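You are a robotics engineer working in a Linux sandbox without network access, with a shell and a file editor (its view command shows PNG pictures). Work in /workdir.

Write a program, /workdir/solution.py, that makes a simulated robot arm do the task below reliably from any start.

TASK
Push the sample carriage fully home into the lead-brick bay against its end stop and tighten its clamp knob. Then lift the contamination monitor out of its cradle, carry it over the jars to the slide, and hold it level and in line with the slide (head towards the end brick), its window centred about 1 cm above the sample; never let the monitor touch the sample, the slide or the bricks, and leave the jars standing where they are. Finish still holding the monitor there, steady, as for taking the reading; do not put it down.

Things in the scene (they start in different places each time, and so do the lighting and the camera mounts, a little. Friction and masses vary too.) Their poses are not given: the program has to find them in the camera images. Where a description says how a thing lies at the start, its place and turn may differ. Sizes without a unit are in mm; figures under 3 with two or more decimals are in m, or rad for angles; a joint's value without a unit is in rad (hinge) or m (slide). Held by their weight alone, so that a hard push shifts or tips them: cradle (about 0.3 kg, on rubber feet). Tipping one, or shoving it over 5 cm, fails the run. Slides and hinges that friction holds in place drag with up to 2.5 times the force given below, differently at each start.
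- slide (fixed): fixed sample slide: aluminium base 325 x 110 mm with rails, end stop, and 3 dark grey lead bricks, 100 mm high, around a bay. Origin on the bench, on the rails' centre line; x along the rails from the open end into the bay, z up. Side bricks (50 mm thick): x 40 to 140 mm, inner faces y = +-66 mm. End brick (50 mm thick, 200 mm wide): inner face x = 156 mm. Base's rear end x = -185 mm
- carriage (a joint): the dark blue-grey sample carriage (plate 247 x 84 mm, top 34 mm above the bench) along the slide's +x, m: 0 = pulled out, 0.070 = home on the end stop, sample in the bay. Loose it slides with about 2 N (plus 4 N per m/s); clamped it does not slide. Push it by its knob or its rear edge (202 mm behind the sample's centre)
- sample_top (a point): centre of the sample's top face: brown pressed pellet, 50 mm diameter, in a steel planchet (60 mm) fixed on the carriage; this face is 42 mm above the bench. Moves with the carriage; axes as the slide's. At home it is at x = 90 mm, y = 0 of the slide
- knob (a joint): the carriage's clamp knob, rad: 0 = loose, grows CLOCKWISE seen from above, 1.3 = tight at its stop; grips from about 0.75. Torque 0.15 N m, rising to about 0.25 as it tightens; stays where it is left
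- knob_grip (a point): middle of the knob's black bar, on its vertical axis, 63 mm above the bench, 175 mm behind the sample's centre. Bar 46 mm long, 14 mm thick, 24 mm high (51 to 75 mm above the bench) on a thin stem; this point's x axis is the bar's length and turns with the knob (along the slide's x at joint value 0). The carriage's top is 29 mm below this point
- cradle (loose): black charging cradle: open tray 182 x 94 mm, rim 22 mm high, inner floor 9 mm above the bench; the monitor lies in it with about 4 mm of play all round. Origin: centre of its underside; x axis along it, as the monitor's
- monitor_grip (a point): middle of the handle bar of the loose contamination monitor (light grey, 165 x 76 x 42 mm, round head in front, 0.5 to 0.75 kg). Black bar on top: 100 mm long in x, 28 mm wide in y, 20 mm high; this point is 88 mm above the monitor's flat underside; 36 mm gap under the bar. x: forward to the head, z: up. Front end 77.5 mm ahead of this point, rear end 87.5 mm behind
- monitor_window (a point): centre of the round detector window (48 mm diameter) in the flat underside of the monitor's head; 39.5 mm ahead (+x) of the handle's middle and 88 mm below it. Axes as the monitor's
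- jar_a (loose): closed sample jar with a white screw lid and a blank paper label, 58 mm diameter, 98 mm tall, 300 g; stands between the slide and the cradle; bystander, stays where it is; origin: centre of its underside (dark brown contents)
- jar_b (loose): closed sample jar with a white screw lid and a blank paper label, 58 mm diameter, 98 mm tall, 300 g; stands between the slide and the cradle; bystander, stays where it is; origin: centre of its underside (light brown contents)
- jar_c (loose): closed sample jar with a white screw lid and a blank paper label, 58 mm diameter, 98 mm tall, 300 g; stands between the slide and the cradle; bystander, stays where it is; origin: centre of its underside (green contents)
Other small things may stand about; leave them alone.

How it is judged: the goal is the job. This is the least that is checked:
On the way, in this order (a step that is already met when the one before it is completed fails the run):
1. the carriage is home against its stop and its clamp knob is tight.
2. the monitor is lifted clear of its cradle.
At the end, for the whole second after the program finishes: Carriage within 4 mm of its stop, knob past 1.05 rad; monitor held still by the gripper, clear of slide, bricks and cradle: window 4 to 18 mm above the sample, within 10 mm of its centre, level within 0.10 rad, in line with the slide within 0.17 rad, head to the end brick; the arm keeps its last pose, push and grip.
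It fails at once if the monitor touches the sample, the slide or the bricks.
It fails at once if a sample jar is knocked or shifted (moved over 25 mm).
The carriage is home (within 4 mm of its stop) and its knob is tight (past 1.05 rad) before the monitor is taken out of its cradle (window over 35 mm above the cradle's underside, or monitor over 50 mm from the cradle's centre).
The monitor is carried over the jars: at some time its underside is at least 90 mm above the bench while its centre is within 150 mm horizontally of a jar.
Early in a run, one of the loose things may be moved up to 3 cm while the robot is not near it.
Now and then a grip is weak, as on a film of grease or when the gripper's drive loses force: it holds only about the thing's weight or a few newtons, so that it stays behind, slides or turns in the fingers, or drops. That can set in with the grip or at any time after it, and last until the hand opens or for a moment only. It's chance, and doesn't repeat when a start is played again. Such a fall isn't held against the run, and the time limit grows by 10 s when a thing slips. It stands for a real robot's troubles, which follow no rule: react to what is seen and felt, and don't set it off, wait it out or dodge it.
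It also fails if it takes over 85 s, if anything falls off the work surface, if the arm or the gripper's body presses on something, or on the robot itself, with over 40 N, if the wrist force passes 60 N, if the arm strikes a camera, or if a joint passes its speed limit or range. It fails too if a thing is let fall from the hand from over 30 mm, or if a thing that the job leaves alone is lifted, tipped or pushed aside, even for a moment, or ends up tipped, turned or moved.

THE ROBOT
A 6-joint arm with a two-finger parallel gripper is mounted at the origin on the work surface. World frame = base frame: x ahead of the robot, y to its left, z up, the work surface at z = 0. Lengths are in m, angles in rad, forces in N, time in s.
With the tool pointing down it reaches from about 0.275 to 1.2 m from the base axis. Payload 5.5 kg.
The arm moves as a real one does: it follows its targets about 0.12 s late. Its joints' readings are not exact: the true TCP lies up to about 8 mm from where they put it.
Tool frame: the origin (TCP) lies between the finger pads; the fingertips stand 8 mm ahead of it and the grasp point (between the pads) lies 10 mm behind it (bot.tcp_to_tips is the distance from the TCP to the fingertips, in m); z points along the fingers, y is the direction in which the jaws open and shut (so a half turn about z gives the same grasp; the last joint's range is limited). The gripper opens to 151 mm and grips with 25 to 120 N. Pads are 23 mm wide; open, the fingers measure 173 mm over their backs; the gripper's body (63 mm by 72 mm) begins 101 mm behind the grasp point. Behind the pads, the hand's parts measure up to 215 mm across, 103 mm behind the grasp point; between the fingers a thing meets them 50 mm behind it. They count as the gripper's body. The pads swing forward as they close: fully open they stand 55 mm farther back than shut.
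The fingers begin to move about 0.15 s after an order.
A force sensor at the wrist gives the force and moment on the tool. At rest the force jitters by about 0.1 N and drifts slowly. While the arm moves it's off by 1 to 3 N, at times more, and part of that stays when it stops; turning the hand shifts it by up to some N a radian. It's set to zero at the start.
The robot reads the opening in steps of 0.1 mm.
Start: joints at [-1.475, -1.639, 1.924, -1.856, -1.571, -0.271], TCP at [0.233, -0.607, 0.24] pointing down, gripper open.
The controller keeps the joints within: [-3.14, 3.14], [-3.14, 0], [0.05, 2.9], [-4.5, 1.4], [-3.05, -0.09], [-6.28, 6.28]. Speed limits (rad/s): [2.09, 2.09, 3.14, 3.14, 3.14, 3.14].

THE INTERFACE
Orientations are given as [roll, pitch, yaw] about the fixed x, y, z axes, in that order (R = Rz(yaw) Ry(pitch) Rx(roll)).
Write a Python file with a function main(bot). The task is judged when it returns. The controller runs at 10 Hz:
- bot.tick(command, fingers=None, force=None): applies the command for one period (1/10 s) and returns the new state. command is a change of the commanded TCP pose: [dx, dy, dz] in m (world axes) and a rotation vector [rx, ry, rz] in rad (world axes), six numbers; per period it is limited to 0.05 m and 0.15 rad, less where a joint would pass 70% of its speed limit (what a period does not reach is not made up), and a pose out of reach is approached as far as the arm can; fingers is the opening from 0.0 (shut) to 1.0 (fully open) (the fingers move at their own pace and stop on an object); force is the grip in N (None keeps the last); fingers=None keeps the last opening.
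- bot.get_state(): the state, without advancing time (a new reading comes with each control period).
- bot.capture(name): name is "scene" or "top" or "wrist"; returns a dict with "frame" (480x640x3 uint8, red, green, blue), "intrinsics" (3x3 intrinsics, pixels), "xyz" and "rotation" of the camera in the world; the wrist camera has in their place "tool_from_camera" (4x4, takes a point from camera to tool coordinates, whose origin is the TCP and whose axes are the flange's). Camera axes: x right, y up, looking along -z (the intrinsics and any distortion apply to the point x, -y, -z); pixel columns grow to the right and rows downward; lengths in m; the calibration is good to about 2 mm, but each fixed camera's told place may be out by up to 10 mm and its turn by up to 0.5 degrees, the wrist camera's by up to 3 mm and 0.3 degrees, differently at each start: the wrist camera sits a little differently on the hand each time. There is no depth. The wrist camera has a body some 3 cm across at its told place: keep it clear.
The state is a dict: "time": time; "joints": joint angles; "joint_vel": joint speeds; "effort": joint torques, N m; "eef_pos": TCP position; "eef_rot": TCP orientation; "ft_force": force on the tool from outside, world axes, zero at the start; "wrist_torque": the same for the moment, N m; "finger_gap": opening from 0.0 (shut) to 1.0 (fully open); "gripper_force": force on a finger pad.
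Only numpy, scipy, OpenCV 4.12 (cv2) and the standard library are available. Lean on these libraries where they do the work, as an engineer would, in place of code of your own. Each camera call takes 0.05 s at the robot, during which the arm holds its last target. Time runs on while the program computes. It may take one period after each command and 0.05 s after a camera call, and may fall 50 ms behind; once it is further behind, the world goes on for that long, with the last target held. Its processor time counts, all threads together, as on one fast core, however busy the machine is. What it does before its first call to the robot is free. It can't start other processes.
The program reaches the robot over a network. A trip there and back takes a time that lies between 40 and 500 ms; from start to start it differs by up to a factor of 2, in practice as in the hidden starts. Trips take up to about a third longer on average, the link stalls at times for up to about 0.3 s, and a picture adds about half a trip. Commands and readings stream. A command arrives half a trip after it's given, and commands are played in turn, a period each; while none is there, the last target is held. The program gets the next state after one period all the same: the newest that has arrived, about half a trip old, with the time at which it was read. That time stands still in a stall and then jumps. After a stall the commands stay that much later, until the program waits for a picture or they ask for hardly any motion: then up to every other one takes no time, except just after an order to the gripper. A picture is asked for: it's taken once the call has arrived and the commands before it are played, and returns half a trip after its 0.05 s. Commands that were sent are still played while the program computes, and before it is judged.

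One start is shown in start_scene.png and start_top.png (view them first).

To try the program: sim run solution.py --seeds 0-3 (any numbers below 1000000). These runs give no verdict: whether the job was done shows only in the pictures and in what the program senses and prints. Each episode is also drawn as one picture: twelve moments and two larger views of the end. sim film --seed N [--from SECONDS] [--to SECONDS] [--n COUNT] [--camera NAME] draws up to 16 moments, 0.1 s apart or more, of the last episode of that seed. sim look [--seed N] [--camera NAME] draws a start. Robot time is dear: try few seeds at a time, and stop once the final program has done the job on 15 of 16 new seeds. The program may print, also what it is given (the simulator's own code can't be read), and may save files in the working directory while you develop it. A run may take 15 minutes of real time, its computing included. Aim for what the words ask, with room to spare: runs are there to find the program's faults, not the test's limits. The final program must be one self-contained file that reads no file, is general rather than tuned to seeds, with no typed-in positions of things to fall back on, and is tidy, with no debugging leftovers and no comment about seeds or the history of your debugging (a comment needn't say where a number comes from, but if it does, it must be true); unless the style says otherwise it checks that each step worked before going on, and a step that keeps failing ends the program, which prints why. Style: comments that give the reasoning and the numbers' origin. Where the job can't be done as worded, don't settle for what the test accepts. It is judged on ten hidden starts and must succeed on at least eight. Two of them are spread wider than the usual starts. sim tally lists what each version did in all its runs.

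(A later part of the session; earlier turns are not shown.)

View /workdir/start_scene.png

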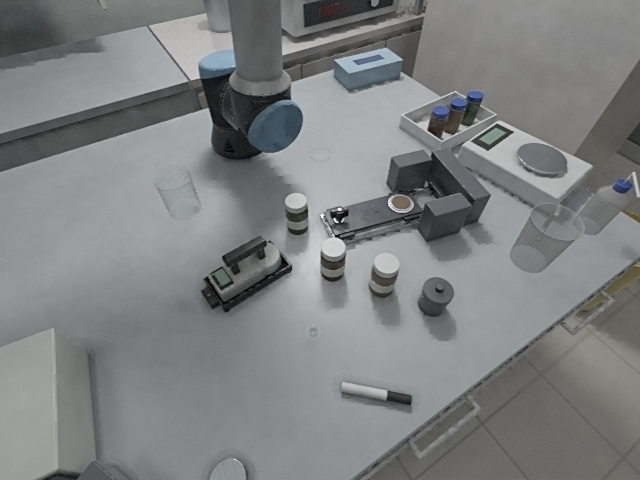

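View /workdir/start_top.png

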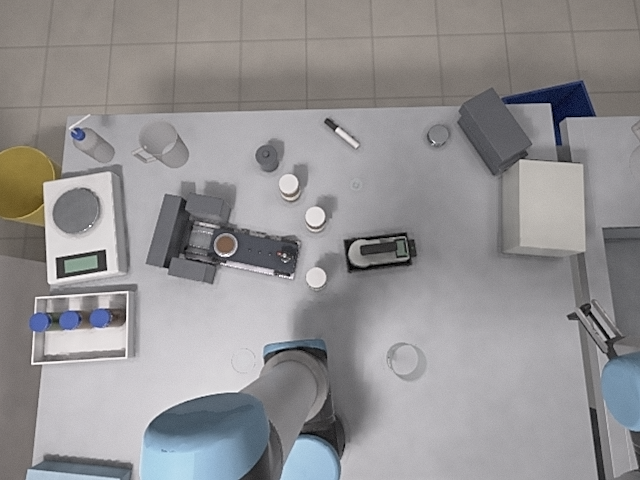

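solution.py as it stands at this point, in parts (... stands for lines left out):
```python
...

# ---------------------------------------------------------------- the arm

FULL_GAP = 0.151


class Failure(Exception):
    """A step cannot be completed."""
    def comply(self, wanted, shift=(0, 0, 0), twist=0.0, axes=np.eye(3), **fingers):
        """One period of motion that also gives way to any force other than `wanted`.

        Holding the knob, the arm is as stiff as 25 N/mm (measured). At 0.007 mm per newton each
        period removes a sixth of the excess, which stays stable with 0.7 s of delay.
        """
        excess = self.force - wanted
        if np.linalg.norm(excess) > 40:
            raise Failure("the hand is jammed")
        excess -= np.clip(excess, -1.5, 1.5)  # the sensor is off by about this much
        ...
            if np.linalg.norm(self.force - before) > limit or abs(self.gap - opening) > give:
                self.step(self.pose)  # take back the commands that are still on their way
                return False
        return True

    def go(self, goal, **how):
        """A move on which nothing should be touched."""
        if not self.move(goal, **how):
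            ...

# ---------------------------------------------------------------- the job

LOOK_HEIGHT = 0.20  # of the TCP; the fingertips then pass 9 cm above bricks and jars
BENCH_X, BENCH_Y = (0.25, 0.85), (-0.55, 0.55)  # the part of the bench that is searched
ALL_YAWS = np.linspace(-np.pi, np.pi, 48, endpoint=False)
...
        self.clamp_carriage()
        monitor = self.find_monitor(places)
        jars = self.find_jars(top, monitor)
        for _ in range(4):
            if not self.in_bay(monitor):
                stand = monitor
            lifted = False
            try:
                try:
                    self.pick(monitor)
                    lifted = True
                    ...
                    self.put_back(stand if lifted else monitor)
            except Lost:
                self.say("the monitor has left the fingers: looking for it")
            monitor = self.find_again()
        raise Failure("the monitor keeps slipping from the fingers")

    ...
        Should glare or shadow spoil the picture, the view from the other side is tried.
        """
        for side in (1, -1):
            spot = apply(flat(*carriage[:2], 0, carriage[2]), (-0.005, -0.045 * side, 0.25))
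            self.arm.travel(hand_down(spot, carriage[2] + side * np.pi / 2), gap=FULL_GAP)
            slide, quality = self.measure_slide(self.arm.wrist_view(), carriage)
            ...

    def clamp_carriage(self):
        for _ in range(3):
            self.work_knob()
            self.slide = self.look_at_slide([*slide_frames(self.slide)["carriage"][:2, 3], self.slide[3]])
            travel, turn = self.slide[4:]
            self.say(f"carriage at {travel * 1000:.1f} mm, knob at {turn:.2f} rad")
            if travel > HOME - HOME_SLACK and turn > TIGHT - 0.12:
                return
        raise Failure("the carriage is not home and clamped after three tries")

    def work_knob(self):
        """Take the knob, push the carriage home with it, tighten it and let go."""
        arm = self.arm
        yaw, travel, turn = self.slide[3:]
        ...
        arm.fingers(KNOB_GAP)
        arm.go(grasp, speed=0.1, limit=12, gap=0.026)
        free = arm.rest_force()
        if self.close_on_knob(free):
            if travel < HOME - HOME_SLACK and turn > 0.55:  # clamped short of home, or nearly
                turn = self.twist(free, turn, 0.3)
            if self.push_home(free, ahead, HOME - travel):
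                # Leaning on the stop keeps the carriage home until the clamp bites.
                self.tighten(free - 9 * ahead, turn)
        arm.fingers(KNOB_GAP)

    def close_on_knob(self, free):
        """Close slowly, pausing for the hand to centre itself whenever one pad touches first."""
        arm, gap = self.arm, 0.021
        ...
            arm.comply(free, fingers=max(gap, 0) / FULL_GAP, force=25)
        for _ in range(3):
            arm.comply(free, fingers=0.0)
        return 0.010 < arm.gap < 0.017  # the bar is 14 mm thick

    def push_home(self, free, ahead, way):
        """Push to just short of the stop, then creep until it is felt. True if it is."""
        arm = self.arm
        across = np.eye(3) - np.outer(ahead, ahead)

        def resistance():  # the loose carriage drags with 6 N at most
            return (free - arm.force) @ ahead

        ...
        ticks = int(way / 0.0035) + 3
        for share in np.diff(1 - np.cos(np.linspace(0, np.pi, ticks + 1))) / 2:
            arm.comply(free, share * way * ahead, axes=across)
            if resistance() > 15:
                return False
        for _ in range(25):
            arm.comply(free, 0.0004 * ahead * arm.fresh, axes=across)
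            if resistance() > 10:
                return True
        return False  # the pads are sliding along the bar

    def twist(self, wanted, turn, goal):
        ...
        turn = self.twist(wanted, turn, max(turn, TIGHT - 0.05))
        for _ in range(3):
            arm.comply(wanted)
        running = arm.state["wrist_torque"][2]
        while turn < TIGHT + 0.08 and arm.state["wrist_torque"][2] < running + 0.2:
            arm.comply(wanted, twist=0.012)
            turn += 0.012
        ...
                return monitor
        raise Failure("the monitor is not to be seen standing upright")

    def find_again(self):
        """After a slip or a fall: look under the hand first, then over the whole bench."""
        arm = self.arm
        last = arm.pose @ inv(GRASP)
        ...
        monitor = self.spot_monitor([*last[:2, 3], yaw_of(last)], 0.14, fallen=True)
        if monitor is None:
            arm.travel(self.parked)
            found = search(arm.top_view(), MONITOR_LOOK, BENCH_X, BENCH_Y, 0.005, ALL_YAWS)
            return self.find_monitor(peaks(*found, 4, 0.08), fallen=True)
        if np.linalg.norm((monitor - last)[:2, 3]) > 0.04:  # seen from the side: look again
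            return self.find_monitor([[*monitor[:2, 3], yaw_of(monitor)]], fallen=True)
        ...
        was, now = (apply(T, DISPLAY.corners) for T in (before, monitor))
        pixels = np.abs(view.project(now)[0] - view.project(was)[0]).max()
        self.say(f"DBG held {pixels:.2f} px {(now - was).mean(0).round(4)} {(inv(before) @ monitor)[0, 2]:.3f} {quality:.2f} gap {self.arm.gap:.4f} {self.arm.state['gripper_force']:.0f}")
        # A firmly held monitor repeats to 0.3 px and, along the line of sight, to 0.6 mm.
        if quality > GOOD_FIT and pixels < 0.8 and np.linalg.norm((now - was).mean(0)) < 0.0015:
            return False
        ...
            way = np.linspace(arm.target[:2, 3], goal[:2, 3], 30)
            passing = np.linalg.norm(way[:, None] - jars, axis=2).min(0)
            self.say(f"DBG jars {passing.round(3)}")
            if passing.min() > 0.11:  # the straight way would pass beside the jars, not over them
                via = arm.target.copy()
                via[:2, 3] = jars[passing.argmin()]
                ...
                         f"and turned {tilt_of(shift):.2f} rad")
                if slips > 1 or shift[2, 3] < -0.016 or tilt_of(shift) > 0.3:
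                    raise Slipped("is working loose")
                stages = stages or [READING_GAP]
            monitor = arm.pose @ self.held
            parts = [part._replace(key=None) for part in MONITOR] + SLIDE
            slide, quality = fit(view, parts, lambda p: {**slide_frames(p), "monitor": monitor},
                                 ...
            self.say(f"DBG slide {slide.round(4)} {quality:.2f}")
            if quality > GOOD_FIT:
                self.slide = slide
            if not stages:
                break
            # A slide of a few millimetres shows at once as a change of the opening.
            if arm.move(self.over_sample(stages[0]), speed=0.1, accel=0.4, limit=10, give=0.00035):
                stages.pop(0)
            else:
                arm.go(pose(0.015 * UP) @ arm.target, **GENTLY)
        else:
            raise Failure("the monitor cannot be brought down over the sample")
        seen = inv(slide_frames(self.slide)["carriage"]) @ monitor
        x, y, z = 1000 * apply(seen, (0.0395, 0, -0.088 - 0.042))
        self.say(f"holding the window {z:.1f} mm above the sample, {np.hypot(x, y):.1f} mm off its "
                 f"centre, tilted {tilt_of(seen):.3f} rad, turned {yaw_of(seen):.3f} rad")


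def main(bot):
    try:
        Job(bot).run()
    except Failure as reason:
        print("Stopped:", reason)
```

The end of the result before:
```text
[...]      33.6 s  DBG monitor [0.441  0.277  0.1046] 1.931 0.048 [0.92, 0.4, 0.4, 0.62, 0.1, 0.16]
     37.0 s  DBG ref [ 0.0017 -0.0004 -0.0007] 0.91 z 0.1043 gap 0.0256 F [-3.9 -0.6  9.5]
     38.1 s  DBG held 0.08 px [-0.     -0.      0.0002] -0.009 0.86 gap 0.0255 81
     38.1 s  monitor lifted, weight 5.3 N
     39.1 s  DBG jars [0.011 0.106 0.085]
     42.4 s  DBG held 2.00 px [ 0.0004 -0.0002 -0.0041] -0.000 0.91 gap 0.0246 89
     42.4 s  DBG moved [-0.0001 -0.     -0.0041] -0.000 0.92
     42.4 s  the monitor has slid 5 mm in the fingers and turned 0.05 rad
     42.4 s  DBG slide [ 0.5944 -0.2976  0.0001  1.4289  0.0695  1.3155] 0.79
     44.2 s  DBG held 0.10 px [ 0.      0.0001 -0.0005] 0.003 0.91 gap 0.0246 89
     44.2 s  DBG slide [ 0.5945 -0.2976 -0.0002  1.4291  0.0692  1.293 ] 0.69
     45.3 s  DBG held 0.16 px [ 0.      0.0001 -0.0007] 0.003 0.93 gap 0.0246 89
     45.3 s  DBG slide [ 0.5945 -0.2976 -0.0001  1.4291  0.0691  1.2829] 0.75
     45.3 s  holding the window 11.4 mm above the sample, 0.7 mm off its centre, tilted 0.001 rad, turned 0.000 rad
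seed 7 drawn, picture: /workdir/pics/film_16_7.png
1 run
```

View /workdir/pics/film_15_9.png

```bash
cd /workdir; python3 -c "
import cv2,numpy as np,dev
L=[c['frame'][...,::-1] for n,c,s in dev.load(9) if n!='tick' and s['time']>30]
cv2.imwrite('m.png',np.vstack([np.hstack(L[:2]),np.hstack([L[2],L[-1]])]))"
```

View /workdir/m.png

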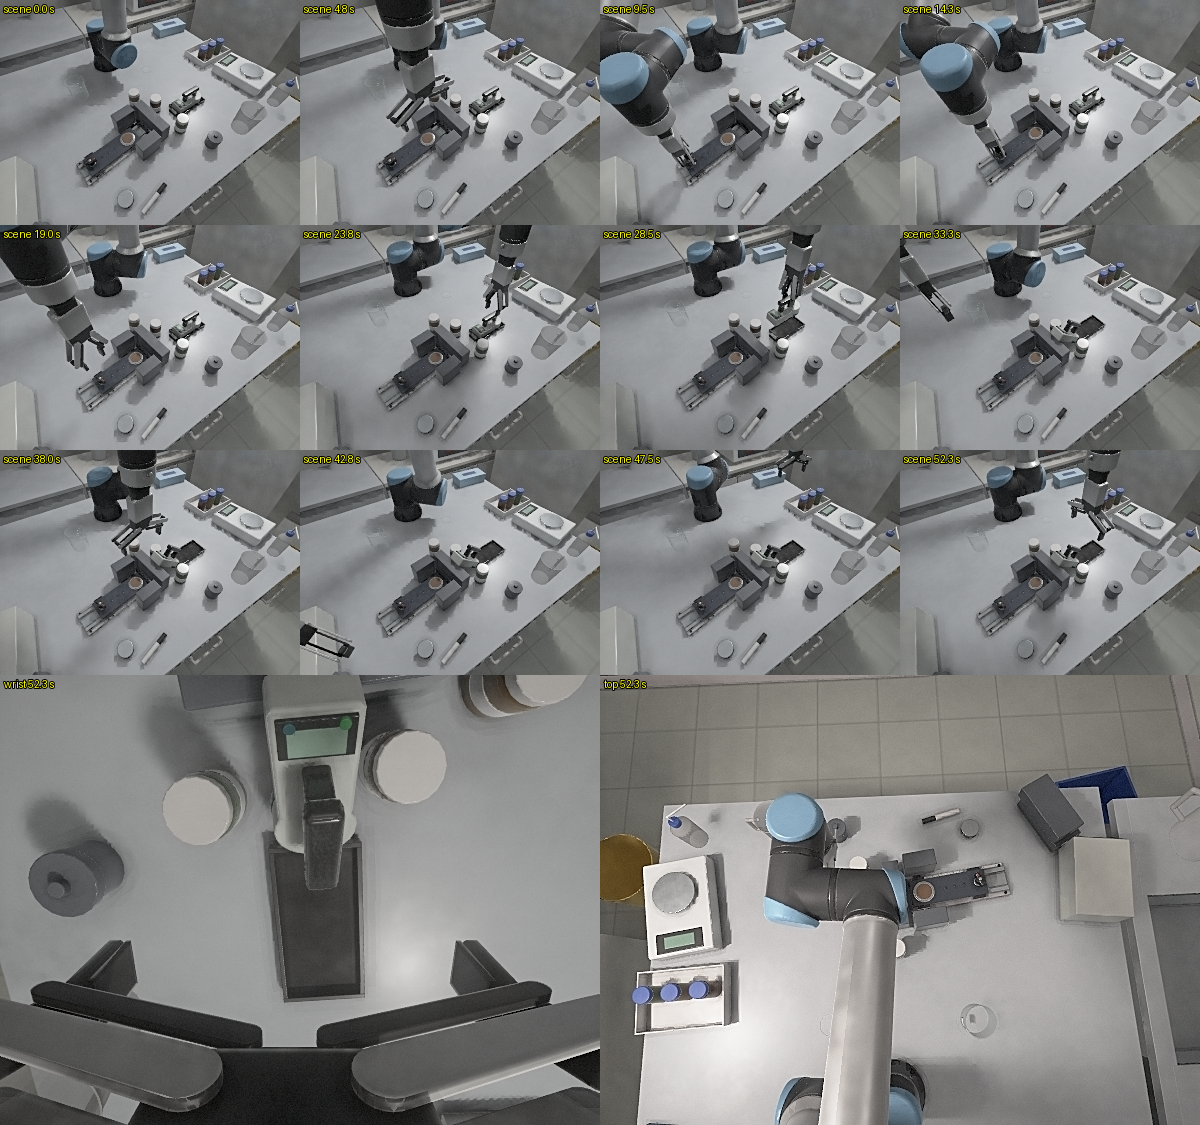

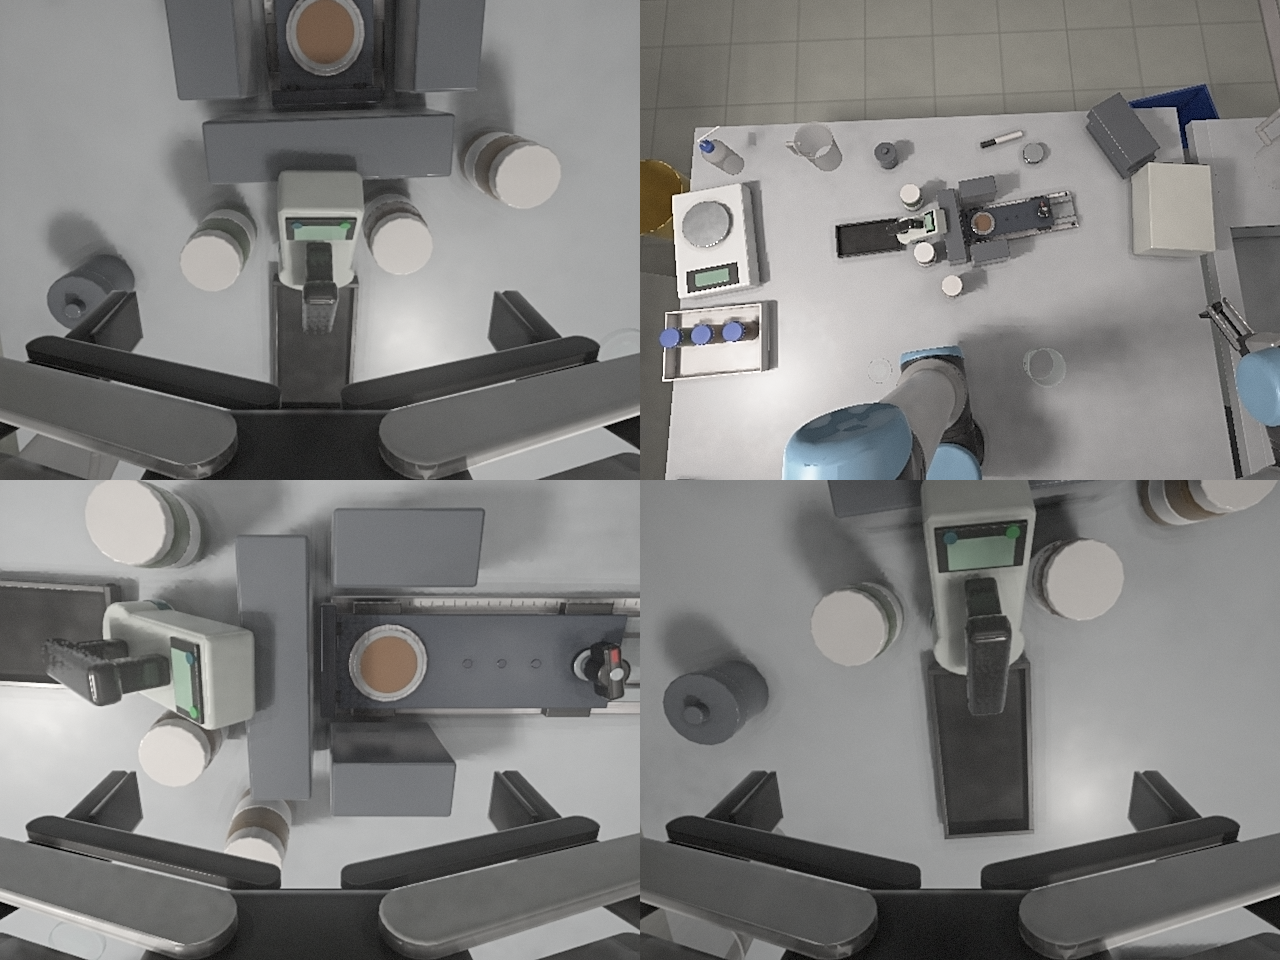

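```bash
cd /workdir; python3 - <<'E'
import re
def rep(a,b):
    global s
    assert s.count(a)==1,a
    s=s.replace(a,b)
s=open('vis.py').read()+open('ctl.py').read()
s=''.join(l for l in s.splitlines(True) if 'DBG' not in l)
s='''"""Clamp the sample carriage in its bay, then hold the contamination monitor over the sample.

The top camera finds things roughly. The wrist camera then fits 3-D outlines to them, so that
places are measured in the arm's own, slightly wrong, coordinates. The knob is worked under force
control. The monitor is watched in the fingers, and is taken afresh if it slips or falls.
"""
'''+s
a=s.index("LOOK_HEIGHT = 0.20"); b=s.index("def near(")
s=s[:a]+'''BENCH_X, BENCH_Y = (0.25, 0.85), (-0.55, 0.55)  # the bench ahead of the robot, as far as searched
ALL_YAWS = np.linspace(-np.pi, np.pi, 48, endpoint=False)
GOOD_FIT = 0.55  # a right fit matches 0.65 or more of its outline, other things about 0.2 to 0.4

HOME, TIGHT = 0.070, 1.3  # the carriage's and the knob's stops
HOME_SLACK = 0.0025  # the pictures give the travel to about 0.5 mm
KNOB_GAP, HANDLE_GAP = 0.042, 0.056  # 14 mm of room for each finger

GRIP = 80  # N, some ten times the monitor's weight
# The tool in the monitor's frame. The hand's camera is over the display, which it tracks. The
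# pads reach 14 mm below the bar, to keep hold after a slip, and grip its middle, where the wrist
# moment shows the monitor to balance.
GRASP = pose((0, 0, -0.016), (0, np.pi, 0))
CRADLED = 0.009 + 0.088  # height of the monitor's grip point in the cradle
CARRY = 0.145 + 0.088  # the same when carried: it clears jars and bricks even after a slip
GENTLY = dict(speed=0.3, accel=0.6)  # adds at most 6 % to the load on the grip
READING_GAP = 0.012  # probing by touch showed the true gap to be about 1.5 mm less than aimed


'''+s[b:]
rep("FULL_GAP = 0.151\n","FULL_GAP = 0.151\nLOOK_HEIGHT = 0.20  # of the TCP; the fingertips then pass 9 cm above bricks and jars\n")
rep("as stiff as 25 N/mm (measured). At 0.007 mm per newton each\n        period removes a sixth","as stiff as 22 N/mm (measured). At 0.007 mm per newton each\n        period removes 15 %")
rep("if np.linalg.norm(excess) > 40:","if np.linalg.norm(excess) > 35:")
rep("repeats to 0.3 px and, along the line of sight, to 0.6 mm","repeats to 0.4 px and, along the line of sight, to 1 mm")
rep("        for _ in range(4):\n            if not self.in_bay(monitor):\n","        stand = monitor\n        for _ in range(6):\n            if not self.in_bay(monitor):  # it is never to be set down on the slide\n")
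rep("monitor = self.find_again()","monitor = self.find_again(stand)")
rep('''    def find_again(self):
        """After a slip or a fall: look under the hand first, then over the whole bench."""''','''    def find_again(self, stand):
        """After a slip or a fall: look under the hand first, then all along the way it came."""''')
rep('''            found = search(arm.top_view(), MONITOR_LOOK, BENCH_X, BENCH_Y, 0.005, ALL_YAWS)
            return self.find_monitor(peaks(*found, 4, 0.08), fallen=True)''','''            ends = np.sort([stand[:2, 3], last[:2, 3]], axis=0) + [[-0.12], [0.12]]
            found = search(arm.top_view(), MONITOR_LOOK, *ends.T, 0.005, ALL_YAWS)
            return self.find_monitor(peaks(*found, 3, 0.08), fallen=True)''')
rep('''            self.work_knob()
''','''            try:
                self.work_knob()
            except Failure as reason:
                self.say(f"letting go of the knob: {reason}")
            self.arm.fingers(KNOB_GAP)
''')
a=s.index("        if self.close_on_knob(free):"); b=s.index("    def close_on_knob")
s=s[:a]+'''        self.close_on_knob(free)
        if travel < HOME - HOME_SLACK and turn > 0.55:  # clamped short of home, or nearly so
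            turn = self.twist(free, turn, 0.3)
        self.push_home(free, ahead, HOME - travel)
        # Leaning on the stop with 9 N keeps the carriage home until the clamp bites.
        self.tighten(free - 9 * ahead, turn)

'''+s[b:]
rep("push the carriage home with it, tighten it and let go.","push the carriage home with it and tighten it.")
rep("        return 0.010 < arm.gap < 0.017  # the bar is 14 mm thick\n",'''        if not 0.010 < arm.gap < 0.017:  # the bar is 14 mm thick
            raise Failure("its bar is not between the pads")
''')
rep("creep until it is felt. True if it is.","creep until it is felt.")
rep("            if resistance() > 15:\n                return False\n",'            if resistance() > 15:\n                raise Failure("the carriage sticks before its stop")\n')
rep('''                return True
        return False  # the pads are sliding along the bar
''','''                return
        raise Failure("the stop is not felt, so the pads must be sliding along the bar")
''')
rep("drags with 6 N at most","drags with about 5 N at most")
rep('''        running = arm.state["wrist_torque"][2]
''','''        running = arm.state["wrist_torque"][2]  # at the stop it rises by 0.1 N m per 0.01 rad
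''')
rep("if passing.min() > 0.11:","if passing.min() > 0.09:")
a=s.index("            if not stages:\n                break"); b=s.index("def main")
s=s[:a]+'''            if not stages:
                seen = inv(slide_frames(self.slide)["carriage"]) @ monitor
                x, y, z = apply(seen, (0.0395, 0, -0.088 - 0.042))
                if np.linalg.norm([x, y, z - READING_GAP]) < 0.0025 and tilt_of(seen) < 0.03:
                    self.say(f"holding the window {1000 * z:.1f} mm above the sample, "
                             f"{1000 * np.hypot(x, y):.1f} mm off its centre, tilted "
                             f"{tilt_of(seen):.3f} rad, turned {yaw_of(seen):.3f} rad")
                    return
                stages = [READING_GAP]
            # A slide of a few millimetres shows at once as a change of the opening.
            goal = self.over_sample(stages[0])
            if arm.move(goal, speed=0.1, accel=0.4, limit=10, give=0.00035):
                stages.pop(0)
            else:
                arm.go(pose(0.015 * UP) @ arm.target, **GENTLY)
        raise Failure("the monitor cannot be brought to rest over the sample")


'''+s[b:]
rep("                stages = stages or [READING_GAP]\n","")
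rep("(-0.025" if "(-0.025" in s else "(-0.005, -0.045 * side, 0.25)","(-0.005, -0.045 * side, 0.25)")
open('solution.py','w').write(s)
E
awk 'length>100{print FILENAME":"NR": "length}' solution.py; sed -n '255,$p' solution.py
```

```text
solution.py:577: 103
solution.py:578: 101
solution.py:631: 106
solution.py:644: 101
solution.py:784: 103
solution.py:908: 101
        pairs.append((part, points[found], normals[found], edge[found]))
        contrasts.extend(peak)
    return pairs, np.array(contrasts)


def edge_errors(view, pairs, frames):
    errors = [np.zeros(0)]
    for part, points, normals, edge in pairs:
        pixels, scale = view.project(apply(frames[part.body], points))
        errors.append(((pixels - edge) * normals).sum(1) + part.rounding * scale)
    return np.concatenate(errors)


def fit(view, parts, frames_of, start, spread, reaches=(12, 8, 5, 3, 2.5)):
    """Adjust the parameters until the outlines lie on the picture's edges.

    frames_of(parameters) gives each body's pose; `spread` says how far each parameter can be
    from `start`. Returns the parameters and the share of the outline that is matched to 1 px.
    """
    start, spread = np.array(start, float), np.array(spread, float)
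    x = np.zeros(len(start))
    for reach in reaches:
        pairs, contrasts = find_edges(view, parts, frames_of(start + x * spread), reach)

        def residuals(x):
            # A Cauchy loss on the edges alone lets wrong pairs go, but never the prior.
            e = edge_errors(view, pairs, frames_of(start + x * spread)) / (reach / 4)
            return np.r_[np.sign(e) * np.sqrt(np.log1p(e * e)), x]

        x = least_squares(residuals, x, max_nfev=8, ftol=1e-3, xtol=1e-3).x
    errors = edge_errors(view, pairs, frames_of(start + x * spread))
    return start + x * spread, np.sum(np.abs(errors) < 1) / max(len(contrasts), 60)


def scan(view, parts, frames_of, candidates):
    """The candidate parameters whose outlines meet the most contrast: a start for fit()."""
    def contrast(p):
        return np.clip(find_edges(view, parts, frames_of(p), 2)[1], 0, 40).sum()
    return np.array(max(candidates, key=contrast))


def slide_frames(p):
    """p: the slide's x, y, z and yaw, the carriage's travel, the knob's turn."""
    slide = flat(*p[:4])
    carriage = slide @ pose((0.020 + p[4], 0, 0))  # 70 mm of travel bring the sample to x = 90
    return {"slide": slide, "carriage": carriage, "knob": carriage @ flat(-0.175, 0, 0, -p[5])}


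# ---------------------------------------------------------------- the arm

FULL_GAP = 0.151
LOOK_HEIGHT = 0.20  # of the TCP; the fingertips then pass 9 cm above bricks and jars


class Failure(Exception):
    """A step cannot be completed."""


class Slipped(Exception):
    """The monitor has moved in the fingers and has to be taken afresh."""


class Lost(Exception):
    """The monitor is no longer in the hand."""


def hand_down(xyz, yaw):
    """The tool pointing down, with the camera on the side that `yaw` points to."""
    return flat(*xyz, yaw) @ FLIP


def raised(T, z):
    T = T.copy()
    T[2, 3] = z
    return T


def difference(a, b):
    """The shift and the rotation vector, in world axes, that lead from pose a to pose b."""
    return b[:3, 3] - a[:3, 3], Rotation.from_matrix(b[:3, :3] @ a[:3, :3].T).as_rotvec()


def hand_outline(gap):
    """Convex solids (tool frame) that cover the hand as the wrist camera sees it."""
    tip = 0.008 - 0.055 * (gap / FULL_GAP) ** 2.5  # the pads swing back as they open
    solids = [[(x, y, z) for x in (-0.04, 0.015) for y in (-0.1, 0.1) for z in (-0.15, -0.123)]]
    for side in (-1, 1):
        pad = [(x, side * (gap / 2 + y), z) for x in (-0.013, 0.013)
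               for y, z in ((0, tip), (0.014, tip), (0, tip - 0.04), (0.025, tip - 0.04))]
        knuckle = [(0.013, side * (gap / 2 + y), tip - 0.038) for y in (0.005, 0.043)]
        root = [(0.009, side * y, -0.125 + gap / 20) for y in (0.009, 0.05 + gap / 2)]
        root += [(0.009, side * 0.009, -0.125)]
        solids += [pad, knuckle + root]
    return [np.array(solid) for solid in solids]


class Arm:
    """Keeps the commanded pose, since tick() only takes changes of it."""

    def __init__(self, bot):
        self.bot = bot
        self.state = bot.get_state()
        self.target = self.pose
        self.camera_error = np.zeros(3)  # of the wrist camera's told place, tool axes
        self.holding = False
        self.fresh = True  # false while the link stalls and the last reading is repeated

    @property
    def pose(self):
        return pose_rpy(self.state["eef_pos"], self.state["eef_rot"])

    @property
    def gap(self):
        return self.state["finger_gap"] * FULL_GAP

    @property
    def force(self):
        return np.array(self.state["ft_force"])

    @property
    def still(self):
        return np.abs(self.state["joint_vel"]).max() < 0.012  # the readings' noise is 0.004

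    def step(self, target=None, **fingers):
        target = self.target if target is None else target
        state = self.bot.tick(np.concatenate(difference(self.target, target)), **fingers)
        self.fresh = state["time"] > self.state["time"]
        self.state, self.target = state, target
        if self.holding and self.gap < 0.015:  # the handle is 28 mm wide
            self.holding = False
            raise Lost

    def comply(self, wanted, shift=(0, 0, 0), twist=0.0, axes=np.eye(3), **fingers):
        """One period of motion that also gives way to any force other than `wanted`.

        Holding the knob, the arm is as stiff as 22 N/mm (measured). At 0.007 mm per newton each
        period removes 15 % of the excess, which stays stable with 0.7 s of delay.
        """
        excess = self.force - wanted
        if np.linalg.norm(excess) > 35:
            raise Failure("the hand is jammed")
        excess -= np.clip(excess, -1.5, 1.5)  # the sensor is off by about this much
        give = np.clip(7e-6 * axes @ excess, -0.0003, 0.0003) * self.fresh
        self.step(pose(give + shift) @ self.target @ pose(rotvec=(0, 0, twist)), **fingers)

    def move(self, goal, speed=0.35, accel=0.9, limit=20.0, gap=None, give=np.inf):
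        """Go straight to `goal`, setting the fingers to `gap` on the way.

        Stops and returns False if the force changes by `limit` or the opening by `give`.
        """
        start, before, opening = self.target, self.force, self.gap
        shift, turn = difference(start, goal)
        # A radian counts as 0.28 m: at full speed the hand turns 1.25 of the 1.5 rad/s allowed.
        way = max(np.linalg.norm(shift), 0.28 * np.linalg.norm(turn))
        # The speed rises and falls as a half sine, with peaks of 1.57 way/T and 4.93 way/T^2.
        ticks = int(10 * max(1.57 * way / speed, np.sqrt(4.93 * way / accel))) + 1
        for share in (1 - np.cos(np.pi * np.arange(1, ticks + 1) / ticks)) / 2:
            target = pose(rotvec=share * turn) @ start
            target[:3, 3] = start[:3, 3] + share * shift
            self.step(target, fingers=None if gap is None else gap / FULL_GAP)
            if np.linalg.norm(self.force - before) > limit or abs(self.gap - opening) > give:
                self.step(self.pose)  # take back the commands that are still on their way
                return False
        return True

    def go(self, goal, **how):
        """A move on which nothing should be touched."""
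        if not self.move(goal, **how):
            raise Failure("the hand met something in its way")

    def travel(self, goal, gap=None):
        """To `goal` by a way that stays at least as high as a viewing pose."""
        if self.target[2, 3] < LOOK_HEIGHT - 0.001:
            self.go(raised(self.target, LOOK_HEIGHT))
        # The shortest turn is taken unless it would wind the last joint up too far.
        turn = wrap(yaw_of(goal) - yaw_of(self.target))
        if abs(self.state["joints"][5] - turn) > 4.5:
            self.go(self.target @ pose(rotvec=(0, 0, np.sign(turn) * (np.pi - abs(turn) / 2))))
        self.go(goal, gap=gap)

    def settle(self):
        """Wait until the readings show the arm at rest on its target."""
        for _ in range(15):
            self.step()
            shift, turn = difference(self.pose, self.target)
            if self.still and np.linalg.norm(shift) < 0.002 and np.linalg.norm(turn) < 0.006:
                return
        if self.still and np.linalg.norm(self.force[:2]) < 5 and self.force[2] < 5:
            self.target = self.pose  # free, yet short of the target: a command was cut

    def rest_force(self):
        """The force once the arm is at rest, averaged against the jitter."""
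        self.settle()
        readings = [self.force]
        for _ in range(2):
            self.step()
            readings.append(self.force)
        return np.mean(readings, 0)

    def fingers(self, gap, force=None):
        """Set the fingers and wait until they have arrived or stopped on something."""
        self.step(fingers=gap / FULL_GAP, force=force)
        first = last = self.gap
        for _ in range(25):
            self.step()
            stopped = self.fresh and abs(self.gap - last) < 0.0003
            if abs(self.gap - gap) < 0.002 or (stopped and abs(self.gap - first) > 0.002):
                return
            last = self.gap

    def wrist_view(self):
        self.settle()
        shot = self.bot.capture("wrist")
        self.state = self.bot.get_state()
        camera = self.pose @ pose(-self.camera_error) @ shot["tool_from_camera"]
        return View(shot, camera, [apply(self.pose, s) for s in hand_outline(self.gap)])

    def top_view(self):
        shot = self.bot.capture("top")
        return View(shot, pose_rpy(shot["xyz"], shot["rotation"]))


# ---------------------------------------------------------------- the job

BENCH_X, BENCH_Y = (0.25, 0.85), (-0.55, 0.55)  # the bench ahead of the robot, as far as searched
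ALL_YAWS = np.linspace(-np.pi, np.pi, 48, endpoint=False)
GOOD_FIT = 0.55  # a right fit matches 0.65 or more of its outline, other things about 0.2 to 0.4

HOME, TIGHT = 0.070, 1.3  # the carriage's and the knob's stops
HOME_SLACK = 0.0025  # the pictures give the travel to about 0.5 mm
KNOB_GAP, HANDLE_GAP = 0.042, 0.056  # 14 mm of room for each finger

GRIP = 80  # N, some ten times the monitor's weight
# The tool in the monitor's frame. The hand's camera is over the display, which it tracks. The
# pads reach 14 mm below the bar, to keep hold after a slip, and grip its middle, where the wrist
# moment shows the monitor to balance.
GRASP = pose((0, 0, -0.016), (0, np.pi, 0))
CRADLED = 0.009 + 0.088  # height of the monitor's grip point in the cradle
CARRY = 0.145 + 0.088  # the same when carried: it clears jars and bricks even after a slip
GENTLY = dict(speed=0.3, accel=0.6)  # adds at most 6 % to the load on the grip
READING_GAP = 0.012  # probing by touch showed the true gap to be about 1.5 mm less than aimed


def near(centre, reach):
    return (centre[0] - reach, centre[0] + reach), (centre[1] - reach, centre[1] + reach)


def best(fits):
    return max(fits, key=lambda result: result[1])


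def peaks(score, where, count, apart):
    """The best `count` places of a search that lie at least `apart` from one another."""
    score, found = score.copy(), []
    for _ in range(count):
        top = np.unravel_index(score.argmax(), score.shape)
        found.append(where[top])
        score[np.linalg.norm(where[..., :2] - where[top][:2], axis=2) < apart] = -1
    return found


class Job:
    def __init__(self, bot):
        self.arm = Arm(bot)
        self.parked = self.arm.target  # from here the arm hides nothing from the top camera
        self.slide = None  # parameters as in slide_frames()
        self.held = None  # the monitor's pose in the tool frame

    def say(self, text):
        print(f"{self.arm.state['time']:5.1f} s  {text}")

    def run(self):
        top = self.arm.top_view()
        score, carriage = best_match(top, CARRIAGE_LOOK, BENCH_X, BENCH_Y, 0.005, ALL_YAWS)
        if score < 0.6:  # the carriage scores over 0.8, anything else under 0.55
            raise Failure("the carriage is not to be seen")
        cradled = np.vstack([MONITOR_LOOK, CRADLE_LOOK])
        places = peaks(*search(top, cradled, BENCH_X, BENCH_Y, 0.005, ALL_YAWS), 3, 0.1)
        self.survey_slide(carriage)
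        self.clamp_carriage()
        monitor = self.find_monitor(places)
        jars = self.find_jars(top, monitor)
        stand = monitor
        for _ in range(6):
            if not self.in_bay(monitor):  # it is never to be set down on the slide
                stand = monitor
            lifted = False
            try:
                try:
                    self.pick(monitor)
                    lifted = True
                    self.carry(jars)
                    jars = None  # they have been crossed
                    return self.present()
                except Slipped as how:
                    self.say(f"the monitor {how}: putting it back for a new grip")
                    self.put_back(stand if lifted else monitor)
            except Lost:
                self.say("the monitor has left the fingers: looking for it")
            monitor = self.find_again(stand)
        raise Failure("the monitor keeps slipping from the fingers")

    # ---- the slide

    def measure_slide(self, view, carriage):
        """Slide parameters and their fit's quality, given the carriage's rough (x, y, yaw).

        The unknowns are scanned for one at a time, as reflections would mislead a plain fit.
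        """
        travels = np.arange(0, HOME + 0.003, 0.002)
        if self.slide is None:  # the carriage first, then how far ahead of it the bricks stand
            _, (x, y, yaw) = best_match(view, CARRIAGE_LOOK, *near(carriage, 0.05), 0.002,
                                        carriage[2] + np.arange(-0.2, 0.21, 0.02))
            starts = [[*apply(flat(x, y, 0, a), (-0.020, 0, 0)), a, 0, 0]
                      for a in yaw + np.arange(-0.06, 0.061, 0.02)]
            spread = [0.005, 0.005, 0.002, 0.02, 1e-6, 0.1]
            p, _ = best(fit(view, CARRIAGE, slide_frames, start, spread, (5, 3, 2.5))
                        for start in starts)
            options = [[*apply(flat(*p[:4]), (-t, 0, 0)), p[3], t, p[5]] for t in travels]
        else:  # the slide is fixed: only the carriage can have moved
            options = [[*self.slide[:4], t, self.slide[5]] for t in travels]
        spread = [0.005, 0.005, 0.003, 0.02, 0.005, 0.2]
        p, _ = fit(view, SLIDE, slide_frames, scan(view, SLIDE, slide_frames, options), spread, (4, 3))
        p = scan(view, CARRIAGE, slide_frames, [[*p[:5], a] for a in np.arange(0, TIGHT + 0.1, 0.1)])
        p, quality = fit(view, SLIDE, slide_frames, p, spread, (3, 2.5))
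        return p, quality

    def look_at_slide(self, carriage):
        """Look across the slide, which then lies along the picture's long side.

        Should glare or shadow spoil the picture, the view from the other side is tried.
        """
        for side in (1, -1):
            spot = apply(flat(*carriage[:2], 0, carriage[2]), (-0.005, -0.045 * side, 0.25))
            self.arm.travel(hand_down(spot, carriage[2] + side * np.pi / 2), gap=FULL_GAP)
< truncated lines 342-386 >
...         if travel > HOME - HOME_SLACK and turn > TIGHT - 0.12:
                return
        raise Failure("the carriage is not home and clamped after three tries")

    def work_knob(self):
        """Take the knob, push the carriage home with it and tighten it."""
        arm = self.arm
        yaw, travel, turn = self.slide[3:]
        ahead = np.array([np.cos(yaw), np.sin(yaw), 0])
        # The fingertips end 5 mm above the bar's lower edge.
        grasp = hand_down(apply(slide_frames(self.slide)["knob"], (0, 0, 0.064)), yaw - turn + np.pi)
        # The open hand stays above the bricks and the jars until it has narrowed.
        arm.go(raised(grasp, 0.125), gap=KNOB_GAP)
        arm.fingers(KNOB_GAP)
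        arm.go(grasp, speed=0.1, limit=12, gap=0.026)
        free = arm.rest_force()
        self.close_on_knob(free)
        if travel < HOME - HOME_SLACK and turn > 0.55:  # clamped short of home, or nearly so
            turn = self.twist(free, turn, 0.3)
        self.push_home(free, ahead, HOME - travel)
        # Leaning on the stop with 9 N keeps the carriage home until the clamp bites.
        self.tighten(free - 9 * ahead, turn)

    def close_on_knob(self, free):
        """Close slowly, pausing for the hand to centre itself whenever one pad touches first."""
        arm, gap = self.arm, 0.021
        for _ in range(50):
            if np.linalg.norm(arm.force - free) < 5:
                if gap < 0.009:
                    break
                gap -= 0.001
            arm.comply(free, fingers=max(gap, 0) / FULL_GAP, force=25)
        for _ in range(3):
            arm.comply(free, fingers=0.0)
        if not 0.010 < arm.gap < 0.017:  # the bar is 14 mm thick
            raise Failure("its bar is not between the pads")

    def push_home(self, free, ahead, way):
        """Push to just short of the stop, then creep until it is felt."""
        arm = self.arm
        across = np.eye(3) - np.outer(ahead, ahead)

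        def resistance():  # the loose carriage drags with about 5 N at most
            return (free - arm.force) @ ahead

        way = max(way - 0.0025, 0)
        ticks = int(way / 0.0035) + 3
        for share in np.diff(1 - np.cos(np.linspace(0, np.pi, ticks + 1))) / 2:
            arm.comply(free, share * way * ahead, axes=across)
            if resistance() > 15:
                raise Failure("the carriage sticks before its stop")
        for _ in range(25):
            arm.comply(free, 0.0004 * ahead * arm.fresh, axes=across)
            if resistance() > 10:
                return
        raise Failure("the stop is not felt, so the pads must be sliding along the bar")

    def twist(self, wanted, turn, goal):
        """Turn the gripped knob from one angle to another; the tool's +z turns it clockwise."""
        for _ in range(100):
            if abs(goal - turn) < 1e-6:
                break
            strained = np.linalg.norm(self.arm.force - wanted) > 12
            step = np.clip(goal - turn, -0.06, 0.06) * (0.2 if strained else 1)
            self.arm.comply(wanted, twist=step)
            turn += step
        return turn

    def tighten(self, wanted, turn):
        """Turn to just short of the knob's stop, then slowly until the torque shows the stop."""
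        arm = self.arm
        turn = self.twist(wanted, turn, max(turn, TIGHT - 0.05))
        for _ in range(3):
            arm.comply(wanted)
        running = arm.state["wrist_torque"][2]  # at the stop it rises by 0.1 N m per 0.01 rad
        while turn < TIGHT + 0.08 and arm.state["wrist_torque"][2] < running + 0.2:
            arm.comply(wanted, twist=0.012)
            turn += 0.012

    # ---- finding the monitor

    @staticmethod
    def fit_monitor(view, guess, spread, reaches=(8, 5, 3, 2.5)):
        """`spread` is for shifts along, and turns about, the monitor's own axes."""
        def frames(p):
            return {"monitor": guess @ pose(p[:3], p[3:])}
        p, quality = fit(view, MONITOR, frames, np.zeros(6), spread, reaches)
        return frames(p)["monitor"], quality

    def fit_leaning(self, view, guess, spread):
        """As fit_monitor, but started from several pitches, as one start can settle on a wrong one.

        They turn about the display, whose place in the picture is never in doubt.
        """
        pivot = DISPLAY.corners.mean(0)
        return best(self.fit_monitor(view, guess @ pose(pivot, (0, pitch, 0)) @ pose(-pivot),
                                     spread, (5, 3, 2.5))
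                    for pitch in (0, -0.06, 0.06, -0.12, 0.12, -0.2, 0.2))

    def spot_monitor(self, place, reach, fallen):
        """Look for the monitor within `reach` of `place`: its pose, or None.

        One that has `fallen` may lean, and may lie on the carriage, 33 mm higher than cradled.
        """
        spot = apply(flat(*place[:2], 0, place[2]), (0.02, 0, LOOK_HEIGHT + reach / 2 - 0.03))
        self.arm.travel(hand_down(spot, place[2] + np.pi), gap=FULL_GAP)
        view = self.arm.wrist_view()
        lean = 0.2 if fallen else 0.001
        spread = [0.005, 0.005, 0.01, lean, lean, 0.05]
        results = []
        for floor in (0, 0.033) if fallen else (0,):
            found = search(view, MONITOR_LOOK, *near(place, reach), 0.004, ALL_YAWS, floor)
            for rough in peaks(*found, 3, 0.03):
                _, (x, y, yaw) = best_match(view, MONITOR_LOOK, *near(rough, 0.01), 0.002,
                                            rough[2] + np.arange(-0.15, 0.16, 0.03), floor)
                results.append(self.fit_monitor(view, flat(x, y, CRADLED + floor, yaw), spread,
                                                (10, 8, 5, 3, 2.5)))
        monitor, quality = best(results)
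        if fallen:
            monitor, quality = self.fit_leaning(view, monitor, spread)
        return monitor if quality > GOOD_FIT else None

    def find_monitor(self, places, fallen=False):
        """The monitor is measured just before it is taken, as its cradle may have been moved."""
        for place in places:
            monitor = self.spot_monitor(place, 0.06, fallen)
            if monitor is not None:
                return monitor
        raise Failure("the monitor is not to be seen standing upright")

    def find_again(self, stand):
        """After a slip or a fall: look under the hand first, then all along the way it came."""
        arm = self.arm
        last = arm.pose @ inv(GRASP)
        arm.fingers(HANDLE_GAP)
        monitor = self.spot_monitor([*last[:2, 3], yaw_of(last)], 0.14, fallen=True)
        if monitor is None:
            arm.travel(self.parked)
            ends = np.sort([stand[:2, 3], last[:2, 3]], axis=0) + [[-0.12], [0.12]]
            found = search(arm.top_view(), MONITOR_LOOK, *ends.T, 0.005, ALL_YAWS)
            return self.find_monitor(peaks(*found, 3, 0.08), fallen=True)
        if np.linalg.norm((monitor - last)[:2, 3]) > 0.04:  # seen from the side: look again
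            return self.find_monitor([[*monitor[:2, 3], yaw_of(monitor)]], fallen=True)
        return monitor

    def find_jars(self, top, monitor):
        """The white lids between the slide and the cradle."""
        score, where = search(top, JAR_LOOK, *near((self.slide[:2] + monitor[:2, 3]) / 2, 0.25),
                              0.005, np.zeros(1))
        local = apply(inv(slide_frames(self.slide)["slide"]), where * [1, 1, 0])
        score[(np.abs(local[..., 0]) < 0.21) & (np.abs(local[..., 1]) < 0.08)] = -1  # the bright rails
        score[np.linalg.norm(where[..., :2] - monitor[:2, 3], axis=2) < 0.075] = -1  # its pale head
        return np.array(peaks(score, where, 3, 0.05))[:, :2]

    # ---- handling the monitor

    def pick(self, monitor):
        arm = self.arm
        grasp = monitor @ GRASP
        arm.go(grasp @ pose((0, 0, -0.055)), gap=HANDLE_GAP)
        arm.fingers(HANDLE_GAP)
        arm.go(grasp, speed=0.12, limit=12, gap=0.042)
        empty = arm.rest_force()
        for _ in range(3):
            arm.fingers(0, force=GRIP)
            view = arm.wrist_view()
            if arm.state["gripper_force"] > GRIP / 2:
                break
            self.say("the fingers do not press as ordered: gripping again")
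            arm.fingers(0.042)
        else:
            raise Failure("the gripper gives no force")
        arm.holding = True
        # This picture is the reference for all later ones. A monitor found flat is still flat.
        guess, lean = arm.pose @ inv(GRASP), 0.003 if tilt_of(monitor) < 0.01 else 0.2
        spread = [0.003, 0.002, 0.002, 0.003, lean, 0.02]
        monitor, quality = self.fit_monitor(view, guess, spread)
        if lean > 0.1:
            monitor, quality = self.fit_leaning(view, monitor, spread)
        self.held = inv(arm.pose) @ monitor
        if quality < GOOD_FIT or not 0.022 < arm.gap < 0.031:
            self.held = inv(GRASP)
            raise Slipped("does not sit in the fingers as it should")
        # First only to just above the cradle's rim, from where a fall does no harm.
        arm.go(pose(0.02 * UP) @ arm.target, speed=0.08, accel=0.3, limit=40)
        moved = self.track_held(arm.wrist_view())
        weight = (empty - arm.force)[2]
        if moved or weight < 3:  # it weighs 4.9 N at least
            raise Slipped("did not come up with the hand")
        self.say(f"monitor lifted, weight {weight:.1f} N")

    def track_held(self, view):
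        """Update the monitor's pose in the hand; True if it has moved.

        Between the pads it can only slide and pitch. Whether it has is told by the display,
        whose edges are sharp in any light.
        """
        before = self.arm.pose @ self.held
        spread = [0.01, 0.001, 0.01, 0.005, 0.2, 0.01]
        monitor, quality = self.fit_monitor(view, before, spread, (5, 3, 2.5))
        was, now = (apply(T, DISPLAY.corners) for T in (before, monitor))
        pixels = np.abs(view.project(now)[0] - view.project(was)[0]).max()
        # A firmly held monitor repeats to 0.4 px and, along the line of sight, to 1 mm.
        if quality > GOOD_FIT and pixels < 0.8 and np.linalg.norm((now - was).mean(0)) < 0.0015:
            return False
        if quality < 0.85:
            monitor, _ = best(self.fit_monitor(view, before @ pose((0, 0, -drop), (0, pitch, 0)),
                                               spread, (14, 9, 5, 3))
                              for drop in (0.004, 0.018) for pitch in (0, -0.15, 0.15, -0.35, 0.35))
        monitor, quality = self.fit_leaning(view, monitor, spread)
        if quality < GOOD_FIT:
            raise Slipped("can no longer be made out in the hand")
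        self.held = inv(self.arm.pose) @ monitor
        return True

    def put_back(self, monitor):
        """Set the monitor down where it was taken from, feeling for the moment it stands."""
        arm = self.arm
        goal = monitor @ inv(self.held)
        if np.linalg.norm((goal - arm.target)[:2, 3]) > 0.02:
            height = goal[2, 3] + CARRY - monitor[2, 3]
            arm.go(raised(arm.target, max(height, arm.target[2, 3])), **GENTLY)
            arm.go(raised(goal, height), **GENTLY)
            arm.go(pose(0.035 * UP) @ goal, **GENTLY)
            try:
                self.track_held(arm.wrist_view())
            except Slipped:
                pass  # the last known pose in the hand will have to do
            goal = monitor @ inv(self.held)
            arm.go(pose(0.02 * UP) @ goal, **GENTLY)
        hanging = arm.rest_force()
        if arm.move(pose(0.003 * UP) @ goal, speed=0.02, limit=10):
            for _ in range(15):
                if (arm.force - hanging)[2] > 4:
                    break
                arm.step(pose(-0.0005 * UP) @ arm.target)
        arm.holding = False

    def over_sample(self, gap):
        """The tool's pose that puts the window `gap` above the sample, level and in line."""
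        monitor = slide_frames(self.slide)["carriage"] @ pose((-0.0395, 0, 0.042 + gap + 0.088))
        return monitor @ inv(self.held)

    def carry(self, jars):
        arm = self.arm
        goal = self.over_sample(CARRY - 0.088 - 0.042)
        arm.go(raised(arm.target, goal[2, 3]), **GENTLY)
        if jars is not None:
            way = np.linspace(arm.target[:2, 3], goal[:2, 3], 30)
            passing = np.linalg.norm(way[:, None] - jars, axis=2).min(0)
            if passing.min() > 0.09:  # the straight way would pass beside the jars, not over them
                via = arm.target.copy()
                via[:2, 3] = jars[passing.argmin()]
                arm.go(via, **GENTLY)
        arm.go(goal, **GENTLY)

    def present(self):
        """Lower the monitor in stages, measuring it and the slide in one picture at each."""
        arm = self.arm
        stages, slips = [0.035, READING_GAP], 0
        for _ in range(8):
            view = arm.wrist_view()
            if self.track_held(view):
                # One slight shift is made up for by the arm. A second one shows a failing grip,
                # and 16 mm lower the handle's middle is only 8 mm from the fingertips.
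                slips += 1
                shift = GRASP @ self.held
                self.say(f"the monitor has slid {-1000 * shift[2, 3]:.0f} mm in the fingers "
                         f"and turned {tilt_of(shift):.2f} rad")
                if slips > 1 or shift[2, 3] < -0.016 or tilt_of(shift) > 0.3:
                    raise Slipped("is working loose")
            monitor = arm.pose @ self.held
            parts = [part._replace(key=None) for part in MONITOR] + SLIDE
            slide, quality = fit(view, parts, lambda p: {**slide_frames(p), "monitor": monitor},
                                 self.slide, [0.002, 0.002, 0.001, 0.005, 0.0005, 0.02], (4, 3, 2.5))
            if quality > GOOD_FIT:
                self.slide = slide
            if not stages:
                seen = inv(slide_frames(self.slide)["carriage"]) @ monitor
                x, y, z = apply(seen, (0.0395, 0, -0.088 - 0.042))
                if np.linalg.norm([x, y, z - READING_GAP]) < 0.0025 and tilt_of(seen) < 0.03:
                    self.say(f"holding the window {1000 * z:.1f} mm above the sample, "
                             f"{1000 * np.hypot(x, y):.1f} mm off its centre, tilted "
                             f"{tilt_of(seen):.3f} rad, turned {yaw_of(seen):.3f} rad")
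                    return
                stages = [READING_GAP]
            # A slide of a few millimetres shows at once as a change of the opening.
            goal = self.over_sample(stages[0])
            if arm.move(goal, speed=0.1, accel=0.4, limit=10, give=0.00035):
                stages.pop(0)
            else:
                arm.go(pose(0.015 * UP) @ arm.target, **GENTLY)
        raise Failure("the monitor cannot be brought to rest over the sample")


def main(bot):
    try:
        Job(bot).run()
    except Failure as reason:
        print("Stopped:", reason)
```

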